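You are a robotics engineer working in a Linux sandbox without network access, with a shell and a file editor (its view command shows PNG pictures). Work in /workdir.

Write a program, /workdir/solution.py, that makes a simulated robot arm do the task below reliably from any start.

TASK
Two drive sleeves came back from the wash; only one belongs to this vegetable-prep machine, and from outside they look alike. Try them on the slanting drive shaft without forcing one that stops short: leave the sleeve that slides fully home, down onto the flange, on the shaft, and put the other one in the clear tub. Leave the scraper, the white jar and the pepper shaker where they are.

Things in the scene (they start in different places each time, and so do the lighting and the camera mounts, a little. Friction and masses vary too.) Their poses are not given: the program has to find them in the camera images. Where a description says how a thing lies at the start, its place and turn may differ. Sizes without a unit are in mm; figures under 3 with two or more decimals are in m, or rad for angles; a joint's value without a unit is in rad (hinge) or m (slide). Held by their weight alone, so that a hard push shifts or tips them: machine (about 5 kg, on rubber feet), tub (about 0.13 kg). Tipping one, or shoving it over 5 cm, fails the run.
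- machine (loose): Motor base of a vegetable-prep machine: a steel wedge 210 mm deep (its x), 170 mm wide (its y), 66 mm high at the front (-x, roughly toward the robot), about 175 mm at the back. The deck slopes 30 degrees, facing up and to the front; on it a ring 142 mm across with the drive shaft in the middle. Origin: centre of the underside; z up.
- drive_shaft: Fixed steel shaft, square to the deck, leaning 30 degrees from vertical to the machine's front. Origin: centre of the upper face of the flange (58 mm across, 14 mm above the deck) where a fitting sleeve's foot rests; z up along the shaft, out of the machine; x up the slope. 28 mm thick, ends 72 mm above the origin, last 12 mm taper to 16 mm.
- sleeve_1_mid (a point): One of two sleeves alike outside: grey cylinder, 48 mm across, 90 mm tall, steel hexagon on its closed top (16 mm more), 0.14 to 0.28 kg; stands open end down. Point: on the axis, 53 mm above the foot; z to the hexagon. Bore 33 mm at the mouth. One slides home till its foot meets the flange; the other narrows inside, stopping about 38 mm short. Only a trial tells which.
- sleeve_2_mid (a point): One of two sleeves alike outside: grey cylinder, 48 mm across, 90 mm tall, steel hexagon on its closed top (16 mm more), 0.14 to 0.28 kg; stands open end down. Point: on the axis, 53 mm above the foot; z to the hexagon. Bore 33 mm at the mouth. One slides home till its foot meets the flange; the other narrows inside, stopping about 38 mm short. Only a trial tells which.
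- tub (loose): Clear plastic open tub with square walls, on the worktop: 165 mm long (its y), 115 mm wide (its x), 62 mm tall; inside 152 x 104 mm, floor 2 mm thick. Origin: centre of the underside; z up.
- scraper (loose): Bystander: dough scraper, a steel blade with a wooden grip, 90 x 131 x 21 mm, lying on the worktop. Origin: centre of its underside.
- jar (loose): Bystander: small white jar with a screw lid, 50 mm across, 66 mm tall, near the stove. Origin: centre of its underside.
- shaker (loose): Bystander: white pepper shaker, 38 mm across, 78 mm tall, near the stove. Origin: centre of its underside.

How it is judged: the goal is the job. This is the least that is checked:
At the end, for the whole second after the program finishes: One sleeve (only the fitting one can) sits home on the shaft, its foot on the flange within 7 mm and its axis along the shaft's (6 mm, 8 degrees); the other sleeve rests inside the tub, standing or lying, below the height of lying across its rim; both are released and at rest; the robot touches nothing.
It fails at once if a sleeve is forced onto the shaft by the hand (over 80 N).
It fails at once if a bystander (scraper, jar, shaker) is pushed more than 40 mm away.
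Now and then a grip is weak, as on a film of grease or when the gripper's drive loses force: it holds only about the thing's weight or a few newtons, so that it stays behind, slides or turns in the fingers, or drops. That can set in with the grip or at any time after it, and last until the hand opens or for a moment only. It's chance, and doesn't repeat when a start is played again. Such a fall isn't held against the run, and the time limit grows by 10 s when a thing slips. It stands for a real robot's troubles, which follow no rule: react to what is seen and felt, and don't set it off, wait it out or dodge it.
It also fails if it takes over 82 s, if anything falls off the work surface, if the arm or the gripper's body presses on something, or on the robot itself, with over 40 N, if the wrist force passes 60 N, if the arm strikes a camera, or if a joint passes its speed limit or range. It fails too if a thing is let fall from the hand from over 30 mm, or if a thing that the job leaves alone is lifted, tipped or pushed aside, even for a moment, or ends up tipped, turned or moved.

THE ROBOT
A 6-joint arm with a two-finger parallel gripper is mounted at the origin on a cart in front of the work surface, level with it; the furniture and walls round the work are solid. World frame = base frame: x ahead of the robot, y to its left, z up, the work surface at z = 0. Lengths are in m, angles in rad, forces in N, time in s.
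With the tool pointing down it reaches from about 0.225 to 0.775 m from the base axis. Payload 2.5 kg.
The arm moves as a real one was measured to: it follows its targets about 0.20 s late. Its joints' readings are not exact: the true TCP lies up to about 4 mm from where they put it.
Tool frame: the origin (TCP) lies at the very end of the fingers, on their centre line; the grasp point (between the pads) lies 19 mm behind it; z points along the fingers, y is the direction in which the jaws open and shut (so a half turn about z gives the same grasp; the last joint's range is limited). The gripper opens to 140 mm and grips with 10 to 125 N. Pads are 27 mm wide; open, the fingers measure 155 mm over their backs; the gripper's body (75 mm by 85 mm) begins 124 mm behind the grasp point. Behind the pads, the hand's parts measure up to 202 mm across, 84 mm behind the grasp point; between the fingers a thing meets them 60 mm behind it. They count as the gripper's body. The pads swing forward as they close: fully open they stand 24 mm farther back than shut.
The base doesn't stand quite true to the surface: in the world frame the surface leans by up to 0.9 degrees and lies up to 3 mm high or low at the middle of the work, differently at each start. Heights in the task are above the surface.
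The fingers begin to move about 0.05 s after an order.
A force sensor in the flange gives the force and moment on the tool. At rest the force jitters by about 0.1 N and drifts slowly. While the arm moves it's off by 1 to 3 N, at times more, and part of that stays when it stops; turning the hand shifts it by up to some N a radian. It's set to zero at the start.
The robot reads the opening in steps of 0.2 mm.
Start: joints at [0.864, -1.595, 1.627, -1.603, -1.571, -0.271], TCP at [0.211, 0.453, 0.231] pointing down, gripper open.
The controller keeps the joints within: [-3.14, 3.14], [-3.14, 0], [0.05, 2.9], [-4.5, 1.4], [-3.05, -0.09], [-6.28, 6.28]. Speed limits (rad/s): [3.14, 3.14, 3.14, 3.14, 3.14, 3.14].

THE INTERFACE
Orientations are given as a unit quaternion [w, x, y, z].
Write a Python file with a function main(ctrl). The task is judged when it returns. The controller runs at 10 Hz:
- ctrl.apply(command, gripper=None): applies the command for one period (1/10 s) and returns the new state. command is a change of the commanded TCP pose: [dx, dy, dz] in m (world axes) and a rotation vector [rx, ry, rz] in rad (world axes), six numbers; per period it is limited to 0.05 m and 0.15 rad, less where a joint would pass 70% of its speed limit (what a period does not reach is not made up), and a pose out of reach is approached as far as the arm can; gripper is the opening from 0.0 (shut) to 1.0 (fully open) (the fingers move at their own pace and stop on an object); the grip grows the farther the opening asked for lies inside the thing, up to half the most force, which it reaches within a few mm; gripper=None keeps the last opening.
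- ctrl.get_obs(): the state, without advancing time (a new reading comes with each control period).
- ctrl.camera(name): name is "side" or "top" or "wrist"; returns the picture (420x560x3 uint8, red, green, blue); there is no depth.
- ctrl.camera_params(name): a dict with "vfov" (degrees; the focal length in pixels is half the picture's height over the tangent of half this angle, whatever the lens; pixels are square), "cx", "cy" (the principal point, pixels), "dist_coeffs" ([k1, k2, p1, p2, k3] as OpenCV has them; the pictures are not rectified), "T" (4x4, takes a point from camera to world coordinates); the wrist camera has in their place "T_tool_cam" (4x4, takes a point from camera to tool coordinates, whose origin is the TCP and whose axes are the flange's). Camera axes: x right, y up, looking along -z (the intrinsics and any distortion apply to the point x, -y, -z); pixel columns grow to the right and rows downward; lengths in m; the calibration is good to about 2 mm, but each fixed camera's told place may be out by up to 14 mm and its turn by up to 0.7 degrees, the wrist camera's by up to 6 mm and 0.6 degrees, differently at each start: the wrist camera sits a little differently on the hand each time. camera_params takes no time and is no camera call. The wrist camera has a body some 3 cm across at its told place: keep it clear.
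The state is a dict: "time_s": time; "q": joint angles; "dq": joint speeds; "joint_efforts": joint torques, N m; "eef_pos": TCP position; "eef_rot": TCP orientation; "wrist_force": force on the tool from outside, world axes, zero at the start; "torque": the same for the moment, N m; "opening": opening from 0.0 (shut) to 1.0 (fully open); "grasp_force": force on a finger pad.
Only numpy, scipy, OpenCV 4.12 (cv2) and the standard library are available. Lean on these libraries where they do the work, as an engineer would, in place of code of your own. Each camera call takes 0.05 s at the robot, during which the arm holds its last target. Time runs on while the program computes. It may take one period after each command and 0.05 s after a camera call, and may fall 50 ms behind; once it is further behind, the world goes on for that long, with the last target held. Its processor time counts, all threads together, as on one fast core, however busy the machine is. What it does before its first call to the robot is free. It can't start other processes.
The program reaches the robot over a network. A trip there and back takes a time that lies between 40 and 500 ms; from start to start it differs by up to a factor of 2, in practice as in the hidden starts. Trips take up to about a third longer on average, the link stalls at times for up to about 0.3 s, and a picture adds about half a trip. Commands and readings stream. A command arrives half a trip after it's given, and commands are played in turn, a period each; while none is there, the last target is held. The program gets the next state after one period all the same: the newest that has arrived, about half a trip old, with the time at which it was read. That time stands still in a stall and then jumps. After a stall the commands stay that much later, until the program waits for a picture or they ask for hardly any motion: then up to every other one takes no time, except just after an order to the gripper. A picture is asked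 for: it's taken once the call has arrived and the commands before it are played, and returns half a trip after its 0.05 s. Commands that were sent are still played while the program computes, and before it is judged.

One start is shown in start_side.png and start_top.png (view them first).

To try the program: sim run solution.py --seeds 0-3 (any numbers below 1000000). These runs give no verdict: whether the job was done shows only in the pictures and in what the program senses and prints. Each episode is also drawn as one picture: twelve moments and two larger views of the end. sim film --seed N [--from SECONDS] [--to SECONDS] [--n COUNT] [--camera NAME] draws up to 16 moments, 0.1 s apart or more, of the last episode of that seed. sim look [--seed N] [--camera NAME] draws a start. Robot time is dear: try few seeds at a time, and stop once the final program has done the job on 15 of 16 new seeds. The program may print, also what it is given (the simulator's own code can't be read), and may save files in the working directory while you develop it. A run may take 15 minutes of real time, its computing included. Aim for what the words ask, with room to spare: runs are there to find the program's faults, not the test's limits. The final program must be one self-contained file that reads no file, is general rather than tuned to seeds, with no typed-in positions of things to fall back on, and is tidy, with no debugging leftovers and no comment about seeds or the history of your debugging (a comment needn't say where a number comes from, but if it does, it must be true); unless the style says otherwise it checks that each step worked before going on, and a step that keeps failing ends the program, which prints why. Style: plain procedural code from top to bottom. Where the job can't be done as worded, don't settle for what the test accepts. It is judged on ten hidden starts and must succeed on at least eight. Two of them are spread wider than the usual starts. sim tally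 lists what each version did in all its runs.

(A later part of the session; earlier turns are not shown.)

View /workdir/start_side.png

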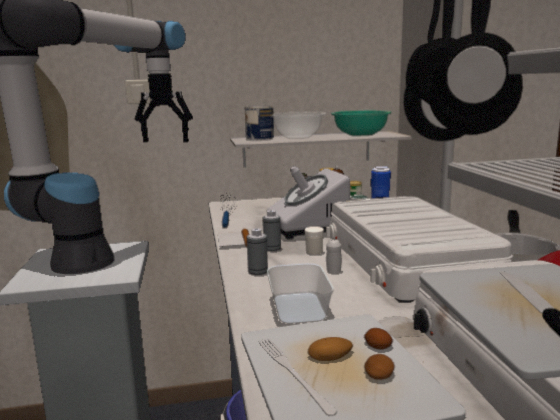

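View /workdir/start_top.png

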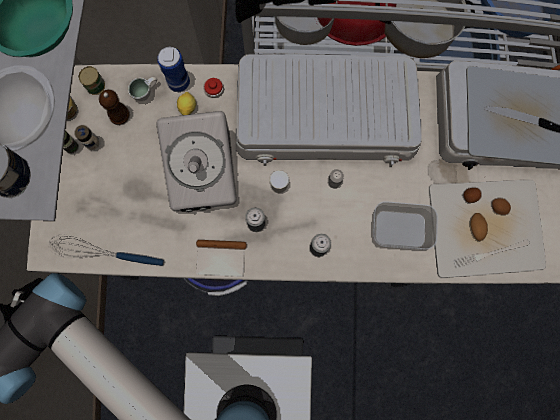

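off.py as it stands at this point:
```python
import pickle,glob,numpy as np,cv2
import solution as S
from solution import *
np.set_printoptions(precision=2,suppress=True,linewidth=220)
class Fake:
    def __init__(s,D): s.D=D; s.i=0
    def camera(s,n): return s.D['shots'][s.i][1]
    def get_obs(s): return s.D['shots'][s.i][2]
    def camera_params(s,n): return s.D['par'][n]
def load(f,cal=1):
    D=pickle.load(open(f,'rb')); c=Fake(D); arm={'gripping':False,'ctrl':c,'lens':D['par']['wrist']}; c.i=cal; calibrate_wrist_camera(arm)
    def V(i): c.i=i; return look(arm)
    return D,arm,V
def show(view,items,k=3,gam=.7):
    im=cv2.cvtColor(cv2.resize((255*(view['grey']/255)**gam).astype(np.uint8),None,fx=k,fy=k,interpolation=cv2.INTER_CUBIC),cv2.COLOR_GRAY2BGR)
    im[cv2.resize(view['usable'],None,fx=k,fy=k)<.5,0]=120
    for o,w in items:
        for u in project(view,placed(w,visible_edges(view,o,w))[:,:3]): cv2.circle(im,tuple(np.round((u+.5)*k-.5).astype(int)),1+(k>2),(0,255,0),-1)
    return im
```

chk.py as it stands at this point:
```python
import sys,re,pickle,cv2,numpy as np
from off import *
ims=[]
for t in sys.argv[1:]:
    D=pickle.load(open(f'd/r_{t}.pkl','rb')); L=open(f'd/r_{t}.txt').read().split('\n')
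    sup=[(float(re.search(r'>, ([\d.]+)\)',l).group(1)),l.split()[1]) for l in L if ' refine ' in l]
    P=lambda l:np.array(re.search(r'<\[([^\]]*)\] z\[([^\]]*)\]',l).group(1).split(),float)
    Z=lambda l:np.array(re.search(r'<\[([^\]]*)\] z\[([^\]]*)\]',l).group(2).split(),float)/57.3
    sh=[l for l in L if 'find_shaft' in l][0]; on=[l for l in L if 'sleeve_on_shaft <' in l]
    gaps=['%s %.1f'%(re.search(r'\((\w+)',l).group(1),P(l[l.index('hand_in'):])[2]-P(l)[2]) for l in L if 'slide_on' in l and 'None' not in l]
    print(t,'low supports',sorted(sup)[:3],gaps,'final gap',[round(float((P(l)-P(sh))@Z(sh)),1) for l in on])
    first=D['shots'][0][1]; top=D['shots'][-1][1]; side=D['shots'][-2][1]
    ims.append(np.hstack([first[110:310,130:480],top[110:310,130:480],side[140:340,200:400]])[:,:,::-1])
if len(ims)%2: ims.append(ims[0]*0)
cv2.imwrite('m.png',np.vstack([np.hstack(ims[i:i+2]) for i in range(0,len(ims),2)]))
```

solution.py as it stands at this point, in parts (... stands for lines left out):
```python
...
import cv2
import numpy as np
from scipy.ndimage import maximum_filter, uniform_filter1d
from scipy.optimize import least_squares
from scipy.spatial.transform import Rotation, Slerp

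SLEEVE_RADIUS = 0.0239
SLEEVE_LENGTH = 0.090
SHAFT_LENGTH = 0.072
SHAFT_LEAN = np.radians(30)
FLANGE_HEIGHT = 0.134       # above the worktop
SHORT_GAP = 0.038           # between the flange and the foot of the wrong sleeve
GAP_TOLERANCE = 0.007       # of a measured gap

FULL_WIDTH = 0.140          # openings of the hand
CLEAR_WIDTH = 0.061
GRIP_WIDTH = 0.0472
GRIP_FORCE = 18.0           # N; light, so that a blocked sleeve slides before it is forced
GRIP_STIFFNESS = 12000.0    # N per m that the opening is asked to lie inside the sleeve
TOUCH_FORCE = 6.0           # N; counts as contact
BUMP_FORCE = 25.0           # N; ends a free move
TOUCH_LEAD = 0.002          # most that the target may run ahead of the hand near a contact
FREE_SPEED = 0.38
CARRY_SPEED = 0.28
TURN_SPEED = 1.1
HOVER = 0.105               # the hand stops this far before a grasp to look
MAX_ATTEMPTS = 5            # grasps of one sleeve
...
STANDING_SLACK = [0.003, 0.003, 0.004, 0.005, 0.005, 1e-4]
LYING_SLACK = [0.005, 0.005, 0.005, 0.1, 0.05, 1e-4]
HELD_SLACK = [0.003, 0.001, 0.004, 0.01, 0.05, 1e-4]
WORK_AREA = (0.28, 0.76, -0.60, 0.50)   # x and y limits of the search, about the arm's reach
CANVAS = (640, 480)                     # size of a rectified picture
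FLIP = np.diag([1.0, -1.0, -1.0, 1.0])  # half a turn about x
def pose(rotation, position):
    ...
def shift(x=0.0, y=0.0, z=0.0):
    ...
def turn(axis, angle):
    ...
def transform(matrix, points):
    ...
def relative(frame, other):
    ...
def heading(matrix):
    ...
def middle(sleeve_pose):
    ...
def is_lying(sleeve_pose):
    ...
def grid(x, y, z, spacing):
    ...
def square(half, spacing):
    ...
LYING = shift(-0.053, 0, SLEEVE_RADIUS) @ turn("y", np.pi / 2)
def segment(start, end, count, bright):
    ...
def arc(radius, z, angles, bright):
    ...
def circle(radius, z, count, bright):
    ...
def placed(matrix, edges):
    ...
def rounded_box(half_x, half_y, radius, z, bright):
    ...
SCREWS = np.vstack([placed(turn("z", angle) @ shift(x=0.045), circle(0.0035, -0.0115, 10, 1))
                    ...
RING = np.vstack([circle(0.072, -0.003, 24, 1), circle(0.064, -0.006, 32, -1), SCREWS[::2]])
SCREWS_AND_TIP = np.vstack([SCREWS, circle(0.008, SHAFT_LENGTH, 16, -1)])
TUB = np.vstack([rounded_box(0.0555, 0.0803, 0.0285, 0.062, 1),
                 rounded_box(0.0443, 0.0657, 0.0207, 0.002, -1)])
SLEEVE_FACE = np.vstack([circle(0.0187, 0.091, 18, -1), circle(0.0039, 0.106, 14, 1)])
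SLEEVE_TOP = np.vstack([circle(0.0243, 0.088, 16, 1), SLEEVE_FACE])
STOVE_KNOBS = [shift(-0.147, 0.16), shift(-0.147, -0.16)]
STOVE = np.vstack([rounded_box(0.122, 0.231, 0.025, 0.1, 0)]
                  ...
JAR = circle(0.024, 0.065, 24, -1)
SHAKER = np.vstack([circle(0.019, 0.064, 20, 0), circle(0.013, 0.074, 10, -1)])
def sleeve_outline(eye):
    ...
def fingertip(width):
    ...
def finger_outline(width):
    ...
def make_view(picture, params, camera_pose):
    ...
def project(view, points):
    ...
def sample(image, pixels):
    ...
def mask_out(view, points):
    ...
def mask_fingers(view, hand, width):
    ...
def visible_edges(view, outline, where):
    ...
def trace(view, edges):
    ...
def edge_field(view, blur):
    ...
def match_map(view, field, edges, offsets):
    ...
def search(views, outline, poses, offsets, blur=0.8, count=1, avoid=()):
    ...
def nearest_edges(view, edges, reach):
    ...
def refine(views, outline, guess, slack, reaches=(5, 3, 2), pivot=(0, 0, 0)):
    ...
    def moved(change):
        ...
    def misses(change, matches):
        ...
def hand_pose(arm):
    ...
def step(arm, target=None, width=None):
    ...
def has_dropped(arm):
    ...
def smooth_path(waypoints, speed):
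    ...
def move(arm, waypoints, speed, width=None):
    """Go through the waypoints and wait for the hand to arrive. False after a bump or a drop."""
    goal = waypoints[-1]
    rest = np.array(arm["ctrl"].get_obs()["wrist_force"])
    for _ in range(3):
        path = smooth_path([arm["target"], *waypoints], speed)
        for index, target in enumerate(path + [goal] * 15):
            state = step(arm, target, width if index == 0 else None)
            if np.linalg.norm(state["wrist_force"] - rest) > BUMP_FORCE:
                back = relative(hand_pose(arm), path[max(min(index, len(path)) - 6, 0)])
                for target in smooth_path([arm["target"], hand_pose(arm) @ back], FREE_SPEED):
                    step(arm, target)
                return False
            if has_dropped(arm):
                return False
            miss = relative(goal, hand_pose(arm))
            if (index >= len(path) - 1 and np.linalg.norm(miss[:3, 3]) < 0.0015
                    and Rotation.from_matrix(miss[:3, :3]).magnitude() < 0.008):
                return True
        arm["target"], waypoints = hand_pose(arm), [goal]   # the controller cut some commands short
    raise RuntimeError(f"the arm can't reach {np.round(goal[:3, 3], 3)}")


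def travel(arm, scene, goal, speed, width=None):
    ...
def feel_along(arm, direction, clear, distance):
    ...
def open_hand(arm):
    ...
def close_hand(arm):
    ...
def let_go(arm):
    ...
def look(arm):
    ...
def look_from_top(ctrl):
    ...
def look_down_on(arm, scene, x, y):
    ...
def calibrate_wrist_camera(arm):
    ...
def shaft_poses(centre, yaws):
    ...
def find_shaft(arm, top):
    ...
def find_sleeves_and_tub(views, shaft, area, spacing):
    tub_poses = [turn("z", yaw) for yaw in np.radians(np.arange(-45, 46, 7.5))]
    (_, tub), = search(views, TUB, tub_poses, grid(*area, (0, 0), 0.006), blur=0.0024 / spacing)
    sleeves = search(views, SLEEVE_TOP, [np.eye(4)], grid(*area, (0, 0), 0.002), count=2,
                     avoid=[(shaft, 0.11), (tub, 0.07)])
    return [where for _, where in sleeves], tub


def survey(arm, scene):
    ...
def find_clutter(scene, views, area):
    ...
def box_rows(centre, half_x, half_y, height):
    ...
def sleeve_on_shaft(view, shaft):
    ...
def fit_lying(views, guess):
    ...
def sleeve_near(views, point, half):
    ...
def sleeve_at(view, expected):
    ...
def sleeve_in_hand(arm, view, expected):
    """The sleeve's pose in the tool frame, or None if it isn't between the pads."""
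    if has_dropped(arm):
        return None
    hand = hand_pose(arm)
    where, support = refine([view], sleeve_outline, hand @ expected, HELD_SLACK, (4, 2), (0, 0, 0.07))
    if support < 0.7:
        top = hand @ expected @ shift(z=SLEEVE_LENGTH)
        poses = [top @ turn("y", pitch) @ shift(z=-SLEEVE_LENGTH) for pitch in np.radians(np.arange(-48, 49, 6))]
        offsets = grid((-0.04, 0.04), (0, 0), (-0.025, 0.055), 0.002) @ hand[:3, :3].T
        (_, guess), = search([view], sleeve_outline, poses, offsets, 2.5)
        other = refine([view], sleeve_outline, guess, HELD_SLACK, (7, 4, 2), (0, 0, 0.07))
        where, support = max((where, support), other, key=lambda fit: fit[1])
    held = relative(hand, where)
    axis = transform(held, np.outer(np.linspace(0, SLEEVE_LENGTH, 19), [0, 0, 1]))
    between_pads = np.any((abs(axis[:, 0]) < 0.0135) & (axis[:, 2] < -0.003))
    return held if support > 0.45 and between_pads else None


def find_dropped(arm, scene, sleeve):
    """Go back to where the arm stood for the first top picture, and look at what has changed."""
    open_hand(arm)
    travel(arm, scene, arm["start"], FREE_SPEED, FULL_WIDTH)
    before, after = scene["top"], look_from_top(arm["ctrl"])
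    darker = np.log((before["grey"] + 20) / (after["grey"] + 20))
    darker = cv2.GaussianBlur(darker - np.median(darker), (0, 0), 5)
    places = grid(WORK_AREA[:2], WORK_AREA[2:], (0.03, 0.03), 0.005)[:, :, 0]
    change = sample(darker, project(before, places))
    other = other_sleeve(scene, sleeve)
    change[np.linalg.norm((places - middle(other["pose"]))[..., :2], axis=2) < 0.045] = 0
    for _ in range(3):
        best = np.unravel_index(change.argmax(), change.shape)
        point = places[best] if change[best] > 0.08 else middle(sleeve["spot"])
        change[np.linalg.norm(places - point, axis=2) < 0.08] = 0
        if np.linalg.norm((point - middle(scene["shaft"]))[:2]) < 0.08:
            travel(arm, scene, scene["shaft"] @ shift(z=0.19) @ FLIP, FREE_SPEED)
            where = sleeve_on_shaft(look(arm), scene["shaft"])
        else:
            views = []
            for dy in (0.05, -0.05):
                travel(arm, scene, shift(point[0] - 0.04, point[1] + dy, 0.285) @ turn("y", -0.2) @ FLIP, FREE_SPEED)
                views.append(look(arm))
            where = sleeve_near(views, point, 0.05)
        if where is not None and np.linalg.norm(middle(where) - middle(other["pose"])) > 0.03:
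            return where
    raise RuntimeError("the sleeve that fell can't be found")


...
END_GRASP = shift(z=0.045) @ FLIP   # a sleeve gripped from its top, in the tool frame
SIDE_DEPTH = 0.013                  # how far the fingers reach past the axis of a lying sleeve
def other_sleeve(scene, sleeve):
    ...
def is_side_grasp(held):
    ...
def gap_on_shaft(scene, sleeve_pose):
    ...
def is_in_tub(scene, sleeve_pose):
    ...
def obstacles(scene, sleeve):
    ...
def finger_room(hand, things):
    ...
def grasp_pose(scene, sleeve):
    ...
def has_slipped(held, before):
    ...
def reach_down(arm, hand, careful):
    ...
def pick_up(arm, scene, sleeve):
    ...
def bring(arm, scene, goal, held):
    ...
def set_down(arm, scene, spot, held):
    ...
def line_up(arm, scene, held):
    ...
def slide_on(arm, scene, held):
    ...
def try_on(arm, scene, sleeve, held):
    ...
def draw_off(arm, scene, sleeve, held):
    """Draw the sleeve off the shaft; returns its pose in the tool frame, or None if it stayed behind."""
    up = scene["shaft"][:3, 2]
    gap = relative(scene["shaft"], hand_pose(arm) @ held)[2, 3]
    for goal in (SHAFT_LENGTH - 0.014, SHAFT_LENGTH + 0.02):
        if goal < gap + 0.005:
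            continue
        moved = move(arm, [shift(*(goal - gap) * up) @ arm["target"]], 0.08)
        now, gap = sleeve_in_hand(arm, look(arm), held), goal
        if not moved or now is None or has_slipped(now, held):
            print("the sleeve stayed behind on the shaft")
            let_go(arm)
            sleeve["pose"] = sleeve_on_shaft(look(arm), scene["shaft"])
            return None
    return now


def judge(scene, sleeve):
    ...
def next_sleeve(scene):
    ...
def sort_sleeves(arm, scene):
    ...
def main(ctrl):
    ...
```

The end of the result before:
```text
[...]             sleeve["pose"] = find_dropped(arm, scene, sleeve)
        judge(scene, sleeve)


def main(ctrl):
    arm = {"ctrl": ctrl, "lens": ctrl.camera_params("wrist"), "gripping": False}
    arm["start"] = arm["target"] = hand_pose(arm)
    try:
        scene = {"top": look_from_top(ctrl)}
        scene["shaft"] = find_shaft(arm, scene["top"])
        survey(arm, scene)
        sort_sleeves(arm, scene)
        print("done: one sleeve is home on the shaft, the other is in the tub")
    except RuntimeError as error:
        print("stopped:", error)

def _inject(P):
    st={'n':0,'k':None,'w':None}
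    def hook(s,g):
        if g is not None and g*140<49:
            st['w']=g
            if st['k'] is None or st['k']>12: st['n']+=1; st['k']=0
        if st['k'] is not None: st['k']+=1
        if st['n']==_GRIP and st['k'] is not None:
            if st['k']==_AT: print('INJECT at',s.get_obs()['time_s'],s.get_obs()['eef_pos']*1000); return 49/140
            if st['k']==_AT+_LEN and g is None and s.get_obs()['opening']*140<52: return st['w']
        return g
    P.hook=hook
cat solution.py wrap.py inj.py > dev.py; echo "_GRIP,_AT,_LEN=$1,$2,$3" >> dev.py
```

```bash
cd /workdir; python3 - <<'E'
from off import *
D=pickle.load(open('d/r_251652.pkl','rb')); p1=pickle.load(open('d/p1_272542.pkl','rb'))
a=p1['shots'][0][1][:,:,::-1][0:260,0:200]; b=p1['shots'][1][1][:,:,::-1][90:220,200:430]
cv2.imwrite('m.png',np.hstack([cv2.resize(a,None,fx=3,fy=3),np.pad(cv2.resize(b,None,fx=4,fy=4),((0,260),(0,0),(0,0)))]))
E
```

View /workdir/m.png

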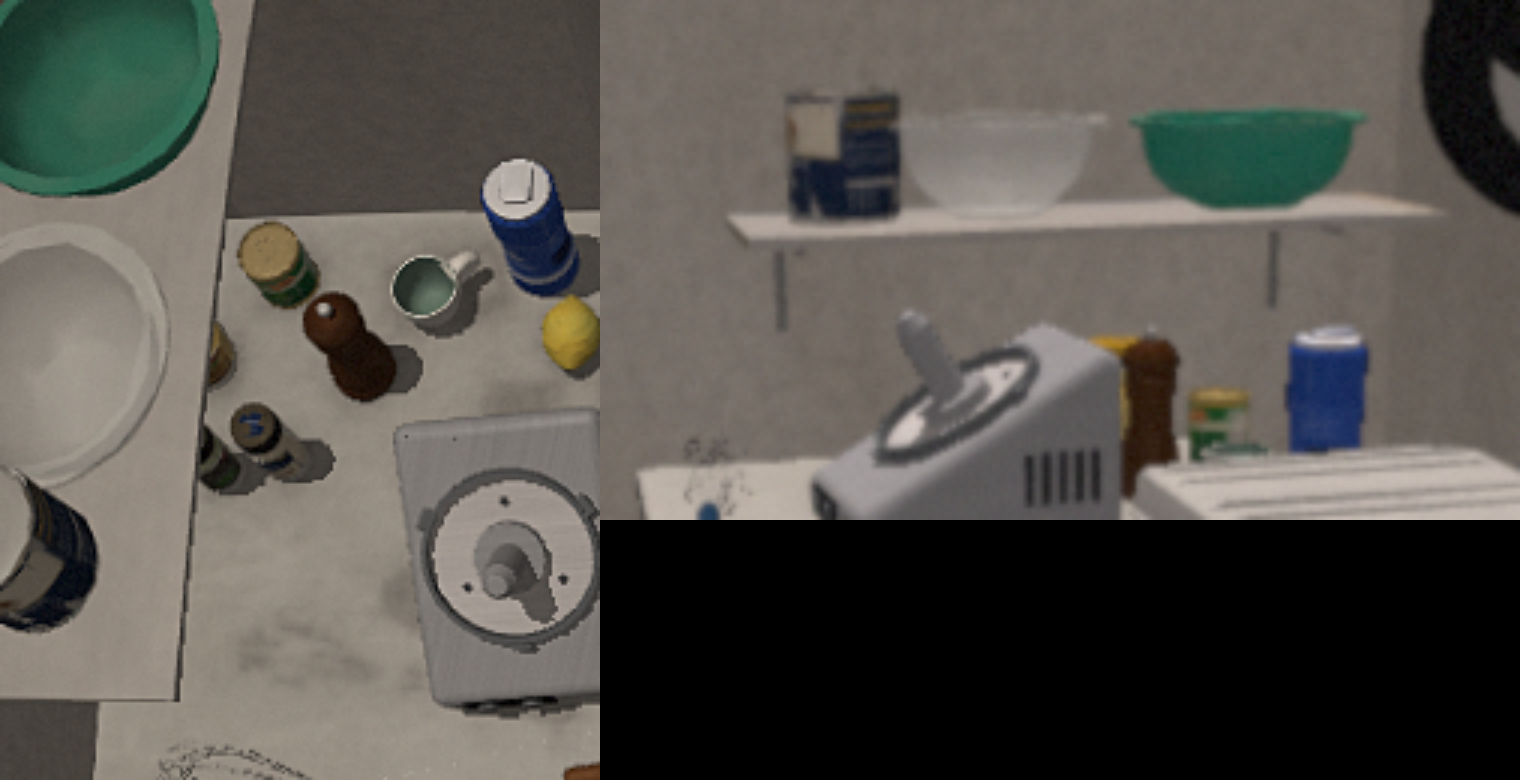

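```bash
cd /workdir; python3 - <<'E'
from off import *
p=pickle.load(open('d/p1_272542.pkl','rb'))['par']
def ray(n,u,v):
    q=p[n]; f=210/np.tan(np.radians(q['vfov'])/2); K=np.array([[f,0,q['cx']],[0,f,q['cy']],[0,0,1]])
    x,y=cv2.undistortPoints(np.array([[[u,v]]],float),K,q['dist_coeffs'])[0,0]; d=q['T'][:3,:3]@[x,-y,-1]; return q['T'][:3,3],d/np.linalg.norm(d)
(a,d),(b,e)=ray('top',178/3,699/3),ray('side',200+150/4,90+243/4)
t=np.linalg.lstsq(np.c_[d,-e],b-a,rcond=None)[0]; print((a+t[0]*d)*1000,(b+t[1]*e)*1000)
E
```

```text
[454.88 438.09 234.17] [442.32 439.08 232.61]
```

```bash
cd /workdir; python3 - <<'E'
s=open('solution.py').read()
def rep(a,b):
    global s
    assert s.count(a)==1,(s.count(a),a); s=s.replace(a,b)
def cut(a,b,new):
    global s
    i=s.index(a); j=s.index(b,i); s=s[:i]+new+s[j:]
rep("GAP_TOLERANCE = 0.007       # of a measured gap","GAP_TOLERANCE = 0.008       # of a gap as the camera sees it, which is 1 to 4 mm too wide")
rep('''                back = relative(hand_pose(arm), path[max(min(index, len(path)) - 6, 0)])
                for target in smooth_path([arm["target"], hand_pose(arm) @ back], FREE_SPEED):
                    step(arm, target)
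''','''                earlier = path[max(min(index, len(path)) - 6, 0)]
                for retreat in smooth_path([arm["target"], earlier], FREE_SPEED):
                    step(arm, retreat)
''')
rep('''    held = relative(hand, where)
''','''    if support < 0.45:
        return expected     # not made out, but the pads still feel it
    held = relative(hand, where)
''')
rep("return held if support > 0.45 and between_pads else None","return held if between_pads else None")
rep('''arm["start"], FREE_SPEED, FULL_WIDTH)''','''arm["start"], FREE_SPEED)''')
rep('''scene["shaft"] @ shift(z=0.19) @ FLIP, FREE_SPEED)''','''scene["shaft"] @ shift(z=0.19) @ FLIP, FREE_SPEED, CLEAR_WIDTH)''')
rep('''                travel(arm, scene, shift(point[0] - 0.04, point[1] + dy, 0.285) @ turn("y", -0.2) @ FLIP, FREE_SPEED)
''','''                above = shift(point[0] - 0.04, point[1] + dy, 0.285) @ turn("y", -0.2) @ FLIP
                travel(arm, scene, above, FREE_SPEED, FULL_WIDTH)
''')
rep("np.radians(np.arange(-45, 46, 7.5))","np.radians(np.arange(-90, 90, 7.5))")
rep('''            print("the sleeve stayed behind on the shaft")
''','''            print("the sleeve didn't come off the shaft with the hand")
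            if now is not None:     # still between the pads: put it back on its stop before opening
                way = max(relative(scene["shaft"], hand_pose(arm) @ now)[2, 3] - SHORT_GAP, 0)
                feel_along(arm, -up, way - 0.004, way)
''')
open('solution.py','w').write(s)
E
cat > inj.py <<'E'

_PLAN={'279262':('slide_on',8,999),'272542':('slide_on',8,999),'251597':('draw_off',4,999),'248645':('set_down',42,999),'243216':('line_up',10,1)}
def _inject(P):
    name,at,n=_PLAN['%d'%int(P.camera_params('top')['T'][0,3]*1e6)]
    st={'k':None,'w':None}; f=globals()[name]
    def g(*a,**k):
        if st['k'] is None: st['k']=0
        return f(*a,**k)
    globals()[name]=g
    def hook(s,w):
        if w is not None and w*140<49: st['w']=w
        if st['k'] is not None:
            st['k']+=1
            if st['k']==at: print('INJECT',name,s.get_obs()['time_s'],s.get_obs()['eef_pos']*1000); return 48.6/140
            if st['k']==at+n and w is None and s.get_obs()['opening']*140<52: return st['w']
        return w
    P.hook=hook
E
cat solution.py wrap.py inj.py > dev.py; sim run dev.py --seeds 0,1,2,3,5 | grep -v drawn; python3 chk.py 272542 279262 251597 248645 243216
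```

View /workdir/m.png

```text
seed 0: ran (40.02 s, 3.67 s of it while the program computed)
  peaks (forces smoothed over 0.04 s; joint_speed as a share of its limit): {'wrist_N': 14.62, 'joint_speed': 0.36}
  printed:
    tag 272542
    INJECT slide_on 18.375 [516.8 207.5 237.9]
    trial: home
    done: one sleeve is home on the shaft, the other is in the tub
seed 1: ran (48.08 s, 3.73 s of it while the program computed)
  peaks (forces smoothed over 0.04 s; joint_speed as a share of its limit): {'wrist_N': 20.06, 'joint_speed': 0.35}
  printed:
    tag 279262
    INJECT slide_on 18.4083 [546.4 148.4 230.6]
    trial: short
    trial: home
    done: one sleeve is home on the shaft, the other is in the tub
seed 2: ran (55.79 s, 3.39 s of it while the program computed)
  peaks (forces smoothed over 0.04 s; joint_speed as a share of its limit): {'wrist_N': 15.17, 'joint_speed': 0.42}
  printed:
    tag 251597
    trial: short
    INJECT draw_off 23.6833 [480.1 232.  212. ]
    the sleeve didn't come off the shaft with the hand
    lost the sleeve; looking for it
    lost the sleeve; looking for it
    lost the sleeve; looking for it
    lost the sleeve; looking for it
    lost the sleeve; looking for it
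    stopped: a sleeve still isn't in its place after 5 attempts
seed 3: ran (58.67 s, 3.79 s of it while the program computed)
  peaks (forces smoothed over 0.04 s; joint_speed as a share of its limit): {'wrist_N': 18.74, 'joint_speed': 0.41}
  printed:
    tag 248645
    the sleeve didn't come up with the hand
    trial: short
    INJECT set_down 33.55 [ 441.9 -343.2   93.1]
    lost the sleeve; looking for it
    trial: home
    done: one sleeve is home on the shaft, the other is in the tub
seed 5: ran (56.19 s, 3.5 s of it while the program computed)
  peaks (forces smoothed over 0.04 s; joint_speed as a share of its limit): {'wrist_N': 20.82, 'joint_speed': 0.47}
  printed:
    tag 243216
    INJECT line_up 15.425 [ 495.9 -107.1  166.8]
    the sleeve has moved in the fingers
    trial: home
    done: one sleeve is home on the shaft, the other is in the tub
5 run
272542 low supports [(0.885, '#15'), (0.903, '#11'), (0.912, '#4')] ['home 1.1'] final gap [2.2]
279262 low supports [(0.894, '#14'), (0.912, '#15'), (0.912, '#4')] ['short 39.4', 'home 1.5'] final gap [1.7]
251597 low supports [(0.487, '#11'), (0.487, '#14'), (0.496, '#23')] ['short 39.5'] final gap [44.4, 44.4, 44.0, 44.5, 45.2]
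248645 low supports [(0.29, '#15'), (0.341, '#6'), (0.796, '#18')] ['short 38.6', 'home 0.1'] final gap [1.0]
243216 low supports [(0.276, '#7'), (0.481, '#7'), (0.743, '#8')] ['home 1.6'] final gap [3.2]
```

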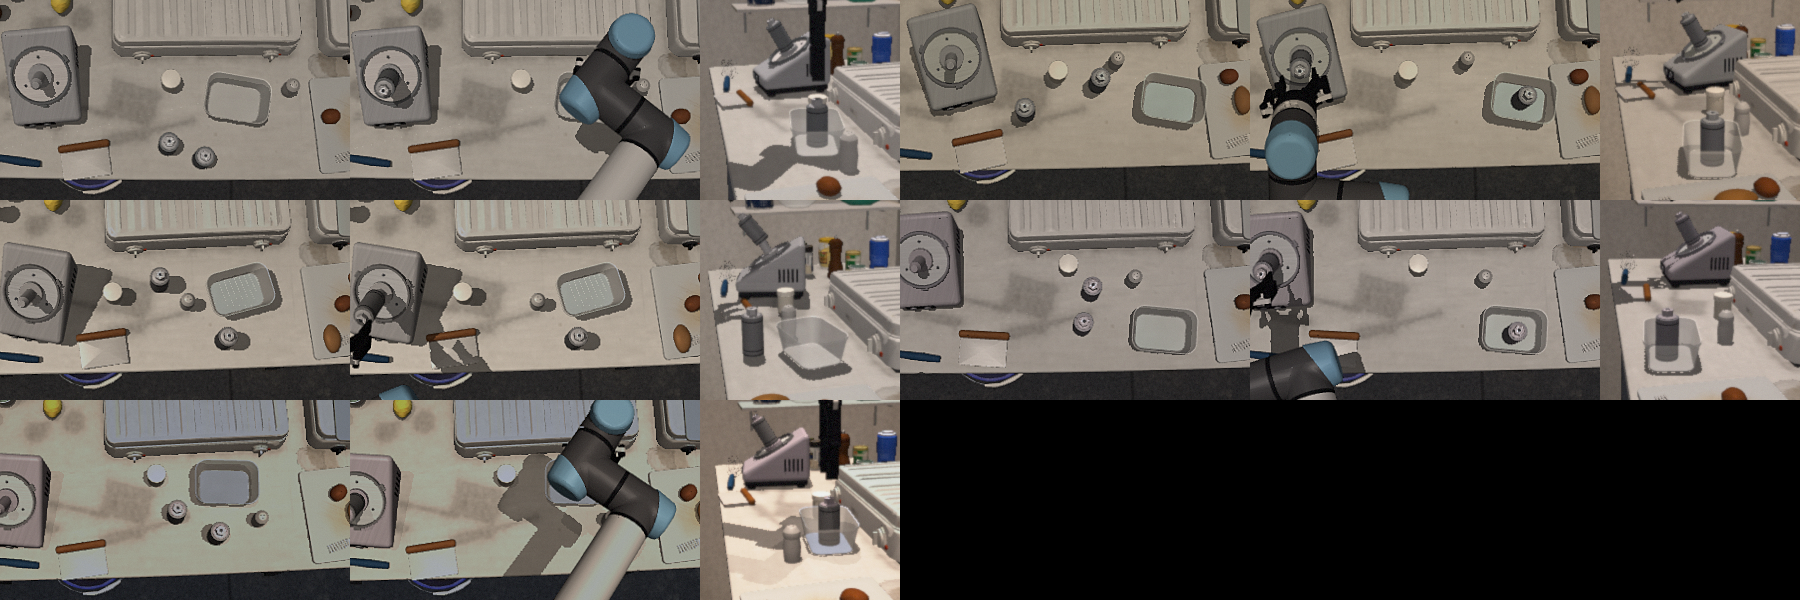

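```bash
cd /workdir; grep -E "#(9|10|11|13|14) " d/r_251597.txt | cut -c1-150; echo; grep -E "#(7|8|9|10|11) " d/r_243216.txt | cut -c1-170; echo; grep -E "#(7|8|9) " d/r_272542.txt | cut -c1-150
python3 - <<'E'
from off import *
D=pickle.load(open('d/r_251597.pkl','rb')); E=pickle.load(open('d/r_243216.pkl','rb'))
z=lambda a:cv2.resize(a[100:380,140:420,::-1],None,fx=2,fy=2)
cv2.imwrite('m.png',np.hstack([z(D['shots'][11][1]),z(E['shots'][7][1]),z(E['shots'][8][1])]))
E
```

View /workdir/m.png

```text
 23.4 #9 refine (<[503.6 227.5 169.6] z[-28.2   5.3  49.6]>, 0.966) g19
 23.4 #9 sleeve_in_hand <[-0.7 -0.3 45.7] z[ -0.2   0.2 -57.3]> g19
 23.4 #9 slide_on (short, <[-0.7 -0.3 45.7] z[ -0.2   0.2 -57.3]>) g19 F[-3.8 -3.4  0.3] hand_in_shaft<[ 1.  -0.6 85.2] z[ -0.3  -0.4 -57.3]>
 24.1 #10 sleeve_in_hand None g0
 25.8 #11 search ((0.299, <[504.4 226.8 166.5] z[-28.3   5.2  49.6]>)) g0
 25.8 #11 refine (<[507.2 227.4 163.6] z[-29.7   5.2  48.7]>, 0.487) g0
 25.8 #11 sleeve_on_shaft None g0
 25.8 #11 draw_off None g0
 30.9 #13 search ((0.308, <[486.6 230.7 194.2] z[-28.3   5.2  49.6]>)) g0
 30.9 #13 refine (<[501.6 227.8 173.7] z[-33.6   6.5  45.9]>, 0.850) g0
 30.9 #13 sleeve_on_shaft <[501.6 227.8 173.7] z[-33.6   6.5  45.9]> g0
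 30.9 #13 find_dropped <[501.6 227.8 173.7] z[-33.6   6.5  45.9]> g0
 30.9 #13 grasp_pose (<[475.2 232.9 209.8] z[ 33.6  -6.5 -46. ]>, <[ 0.  0. 45.] z[  0.    0.  -57.3]>) g0
 31.8 #14 search ((0.317, <[527.2 224.2 131.9] z[-28.3   5.2  49.6]>)) g0
 31.8 #14 refine (<[524.8 223.8 134.9] z[-27.7   5.1  49.9]>, 0.487) g0
 31.8 #14 sleeve_on_shaft None g0
 31.8 #14 pick_up None g0

 17.6 #7 refine (<[463.1 288.1 242.7] z[-29.    3.2  49.3]>, 0.276) g6
 17.7 #7 search ((0.660, <[454.9 289.6 209. ] z[-17.5   1.   54.6]>)) g6
 17.7 #7 refine (<[458.  289.1 220.1] z[-20.4   1.4  53.5]>, 0.481) g6
 17.7 #7 sleeve_in_hand <[-14.9  -0.5  62.1] z[  9.1   0.4 -56.6]> g6
 17.7 #7 refine (<[522.5 284.5 136.7] z[-28.4   2.2  49.7]>, 1.000) g6
 18.6 #8 refine (<[492.3 285.7 201.5] z[-31.5   3.2  47.8]>, 0.743) g6
 18.6 #8 sleeve_in_hand <[-9.6  0.4 69.7] z[  5.4  -0.2 -57. ]> g6
 18.6 #8 line_up (<[-9.6  0.4 69.7] z[  5.4  -0.2 -57. ]>, False) g6
 21.3 #9 refine (<[ 497.9 -132.   109.6] z[ 0.5 -0.4 57.3]>, 0.907) g6
 21.3 #9 sleeve_in_hand <[-10.3   0.4  71.2] z[  5.5  -0.3 -57. ]> g6
 22.8 #10 refine (<[ 498.5 -132.2   16.2] z[ 0.3 -0.4 57.3]>, 0.897) g6
 22.8 #10 sleeve_in_hand <[-10.3   0.3  71.2] z[  5.5  -0.2 -57. ]> g6
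 24.3 #10 feel_along True g7 F[ 1.6 -0.6  9.1] hand_in_shaft<[  -8.9 -418.2  -62.9] z[-23.8   0.3 -52.1]>
 26.0 #11 search ((0.544, <[ 498.6 -132.3   -3.8] z[ 0.3 -0.4 57.3]>)) g0
 26.0 #11 refine (<[ 499.3 -132.     1. ] z[-0.3 -0.6 57.3]>, 0.903) g0
 26.0 #11 set_down <[ 499.3 -132.     1. ] z[-0.3 -0.6 57.3]> g0
 26.0 #11 grasp_pose (<[ 499.3 -132.    46. ] z[  0.    0.  -57.3]>, <[ 0.  0. 45.] z[  0.    0.  -57.3]>) g0

 16.8 #7 refine (<[512.  206.7 244. ] z[-28.4  -3.4  49.6]>, 0.967) g19
 16.8 #7 sleeve_in_hand <[-0.7 -0.7 45.6] z[ -0.    0.6 -57.3]> g19
 16.8 #7 refine (<[573.3 214.3 139. ] z[-28.5  -3.4  49.6]>, 0.963) g19
 17.7 #7 line_up (<[-0.7 -0.7 45.6] z[ -0.    0.6 -57.3]>, True) g19
 21.3 #7 feel_along False g6 F[ 5.7 -5.4  1.8] hand_in_shaft<[ 0.3 -0.2 76. ] z[ -0.1  -0.6 -57.3]>
 21.5 #8 refine (<[558.  212.5 164.7] z[-28.5  -3.4  49.6]>, 0.946) g6
 21.5 #8 sleeve_in_hand <[-0.7 -0.7 45.6] z[ -0.    0.6 -57.3]> g6
 23.6 #8 feel_along True g7 F[-3.7 -7.6 12.8] hand_in_shaft<[ 1.  -0.2 45.9] z[  0.   -0.6 -57.3]>
 23.8 #9 refine (<[572.2 214.2 139.6] z[-28.5  -3.4  49.6]>, 0.935) g6
 23.8 #9 sleeve_in_hand <[-1.  -0.6 45.3] z[ -0.    0.6 -57.3]> g6
 23.8 #9 slide_on (home, <[-1.  -0.6 45.3] z[ -0.    0.6 -57.3]>) g6 F[ 5.9 -5.9  2. ] hand_in_shaft<[ 0.4 -0.2 46.4] z[ -0.1  -0.6 -57.3]>
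```

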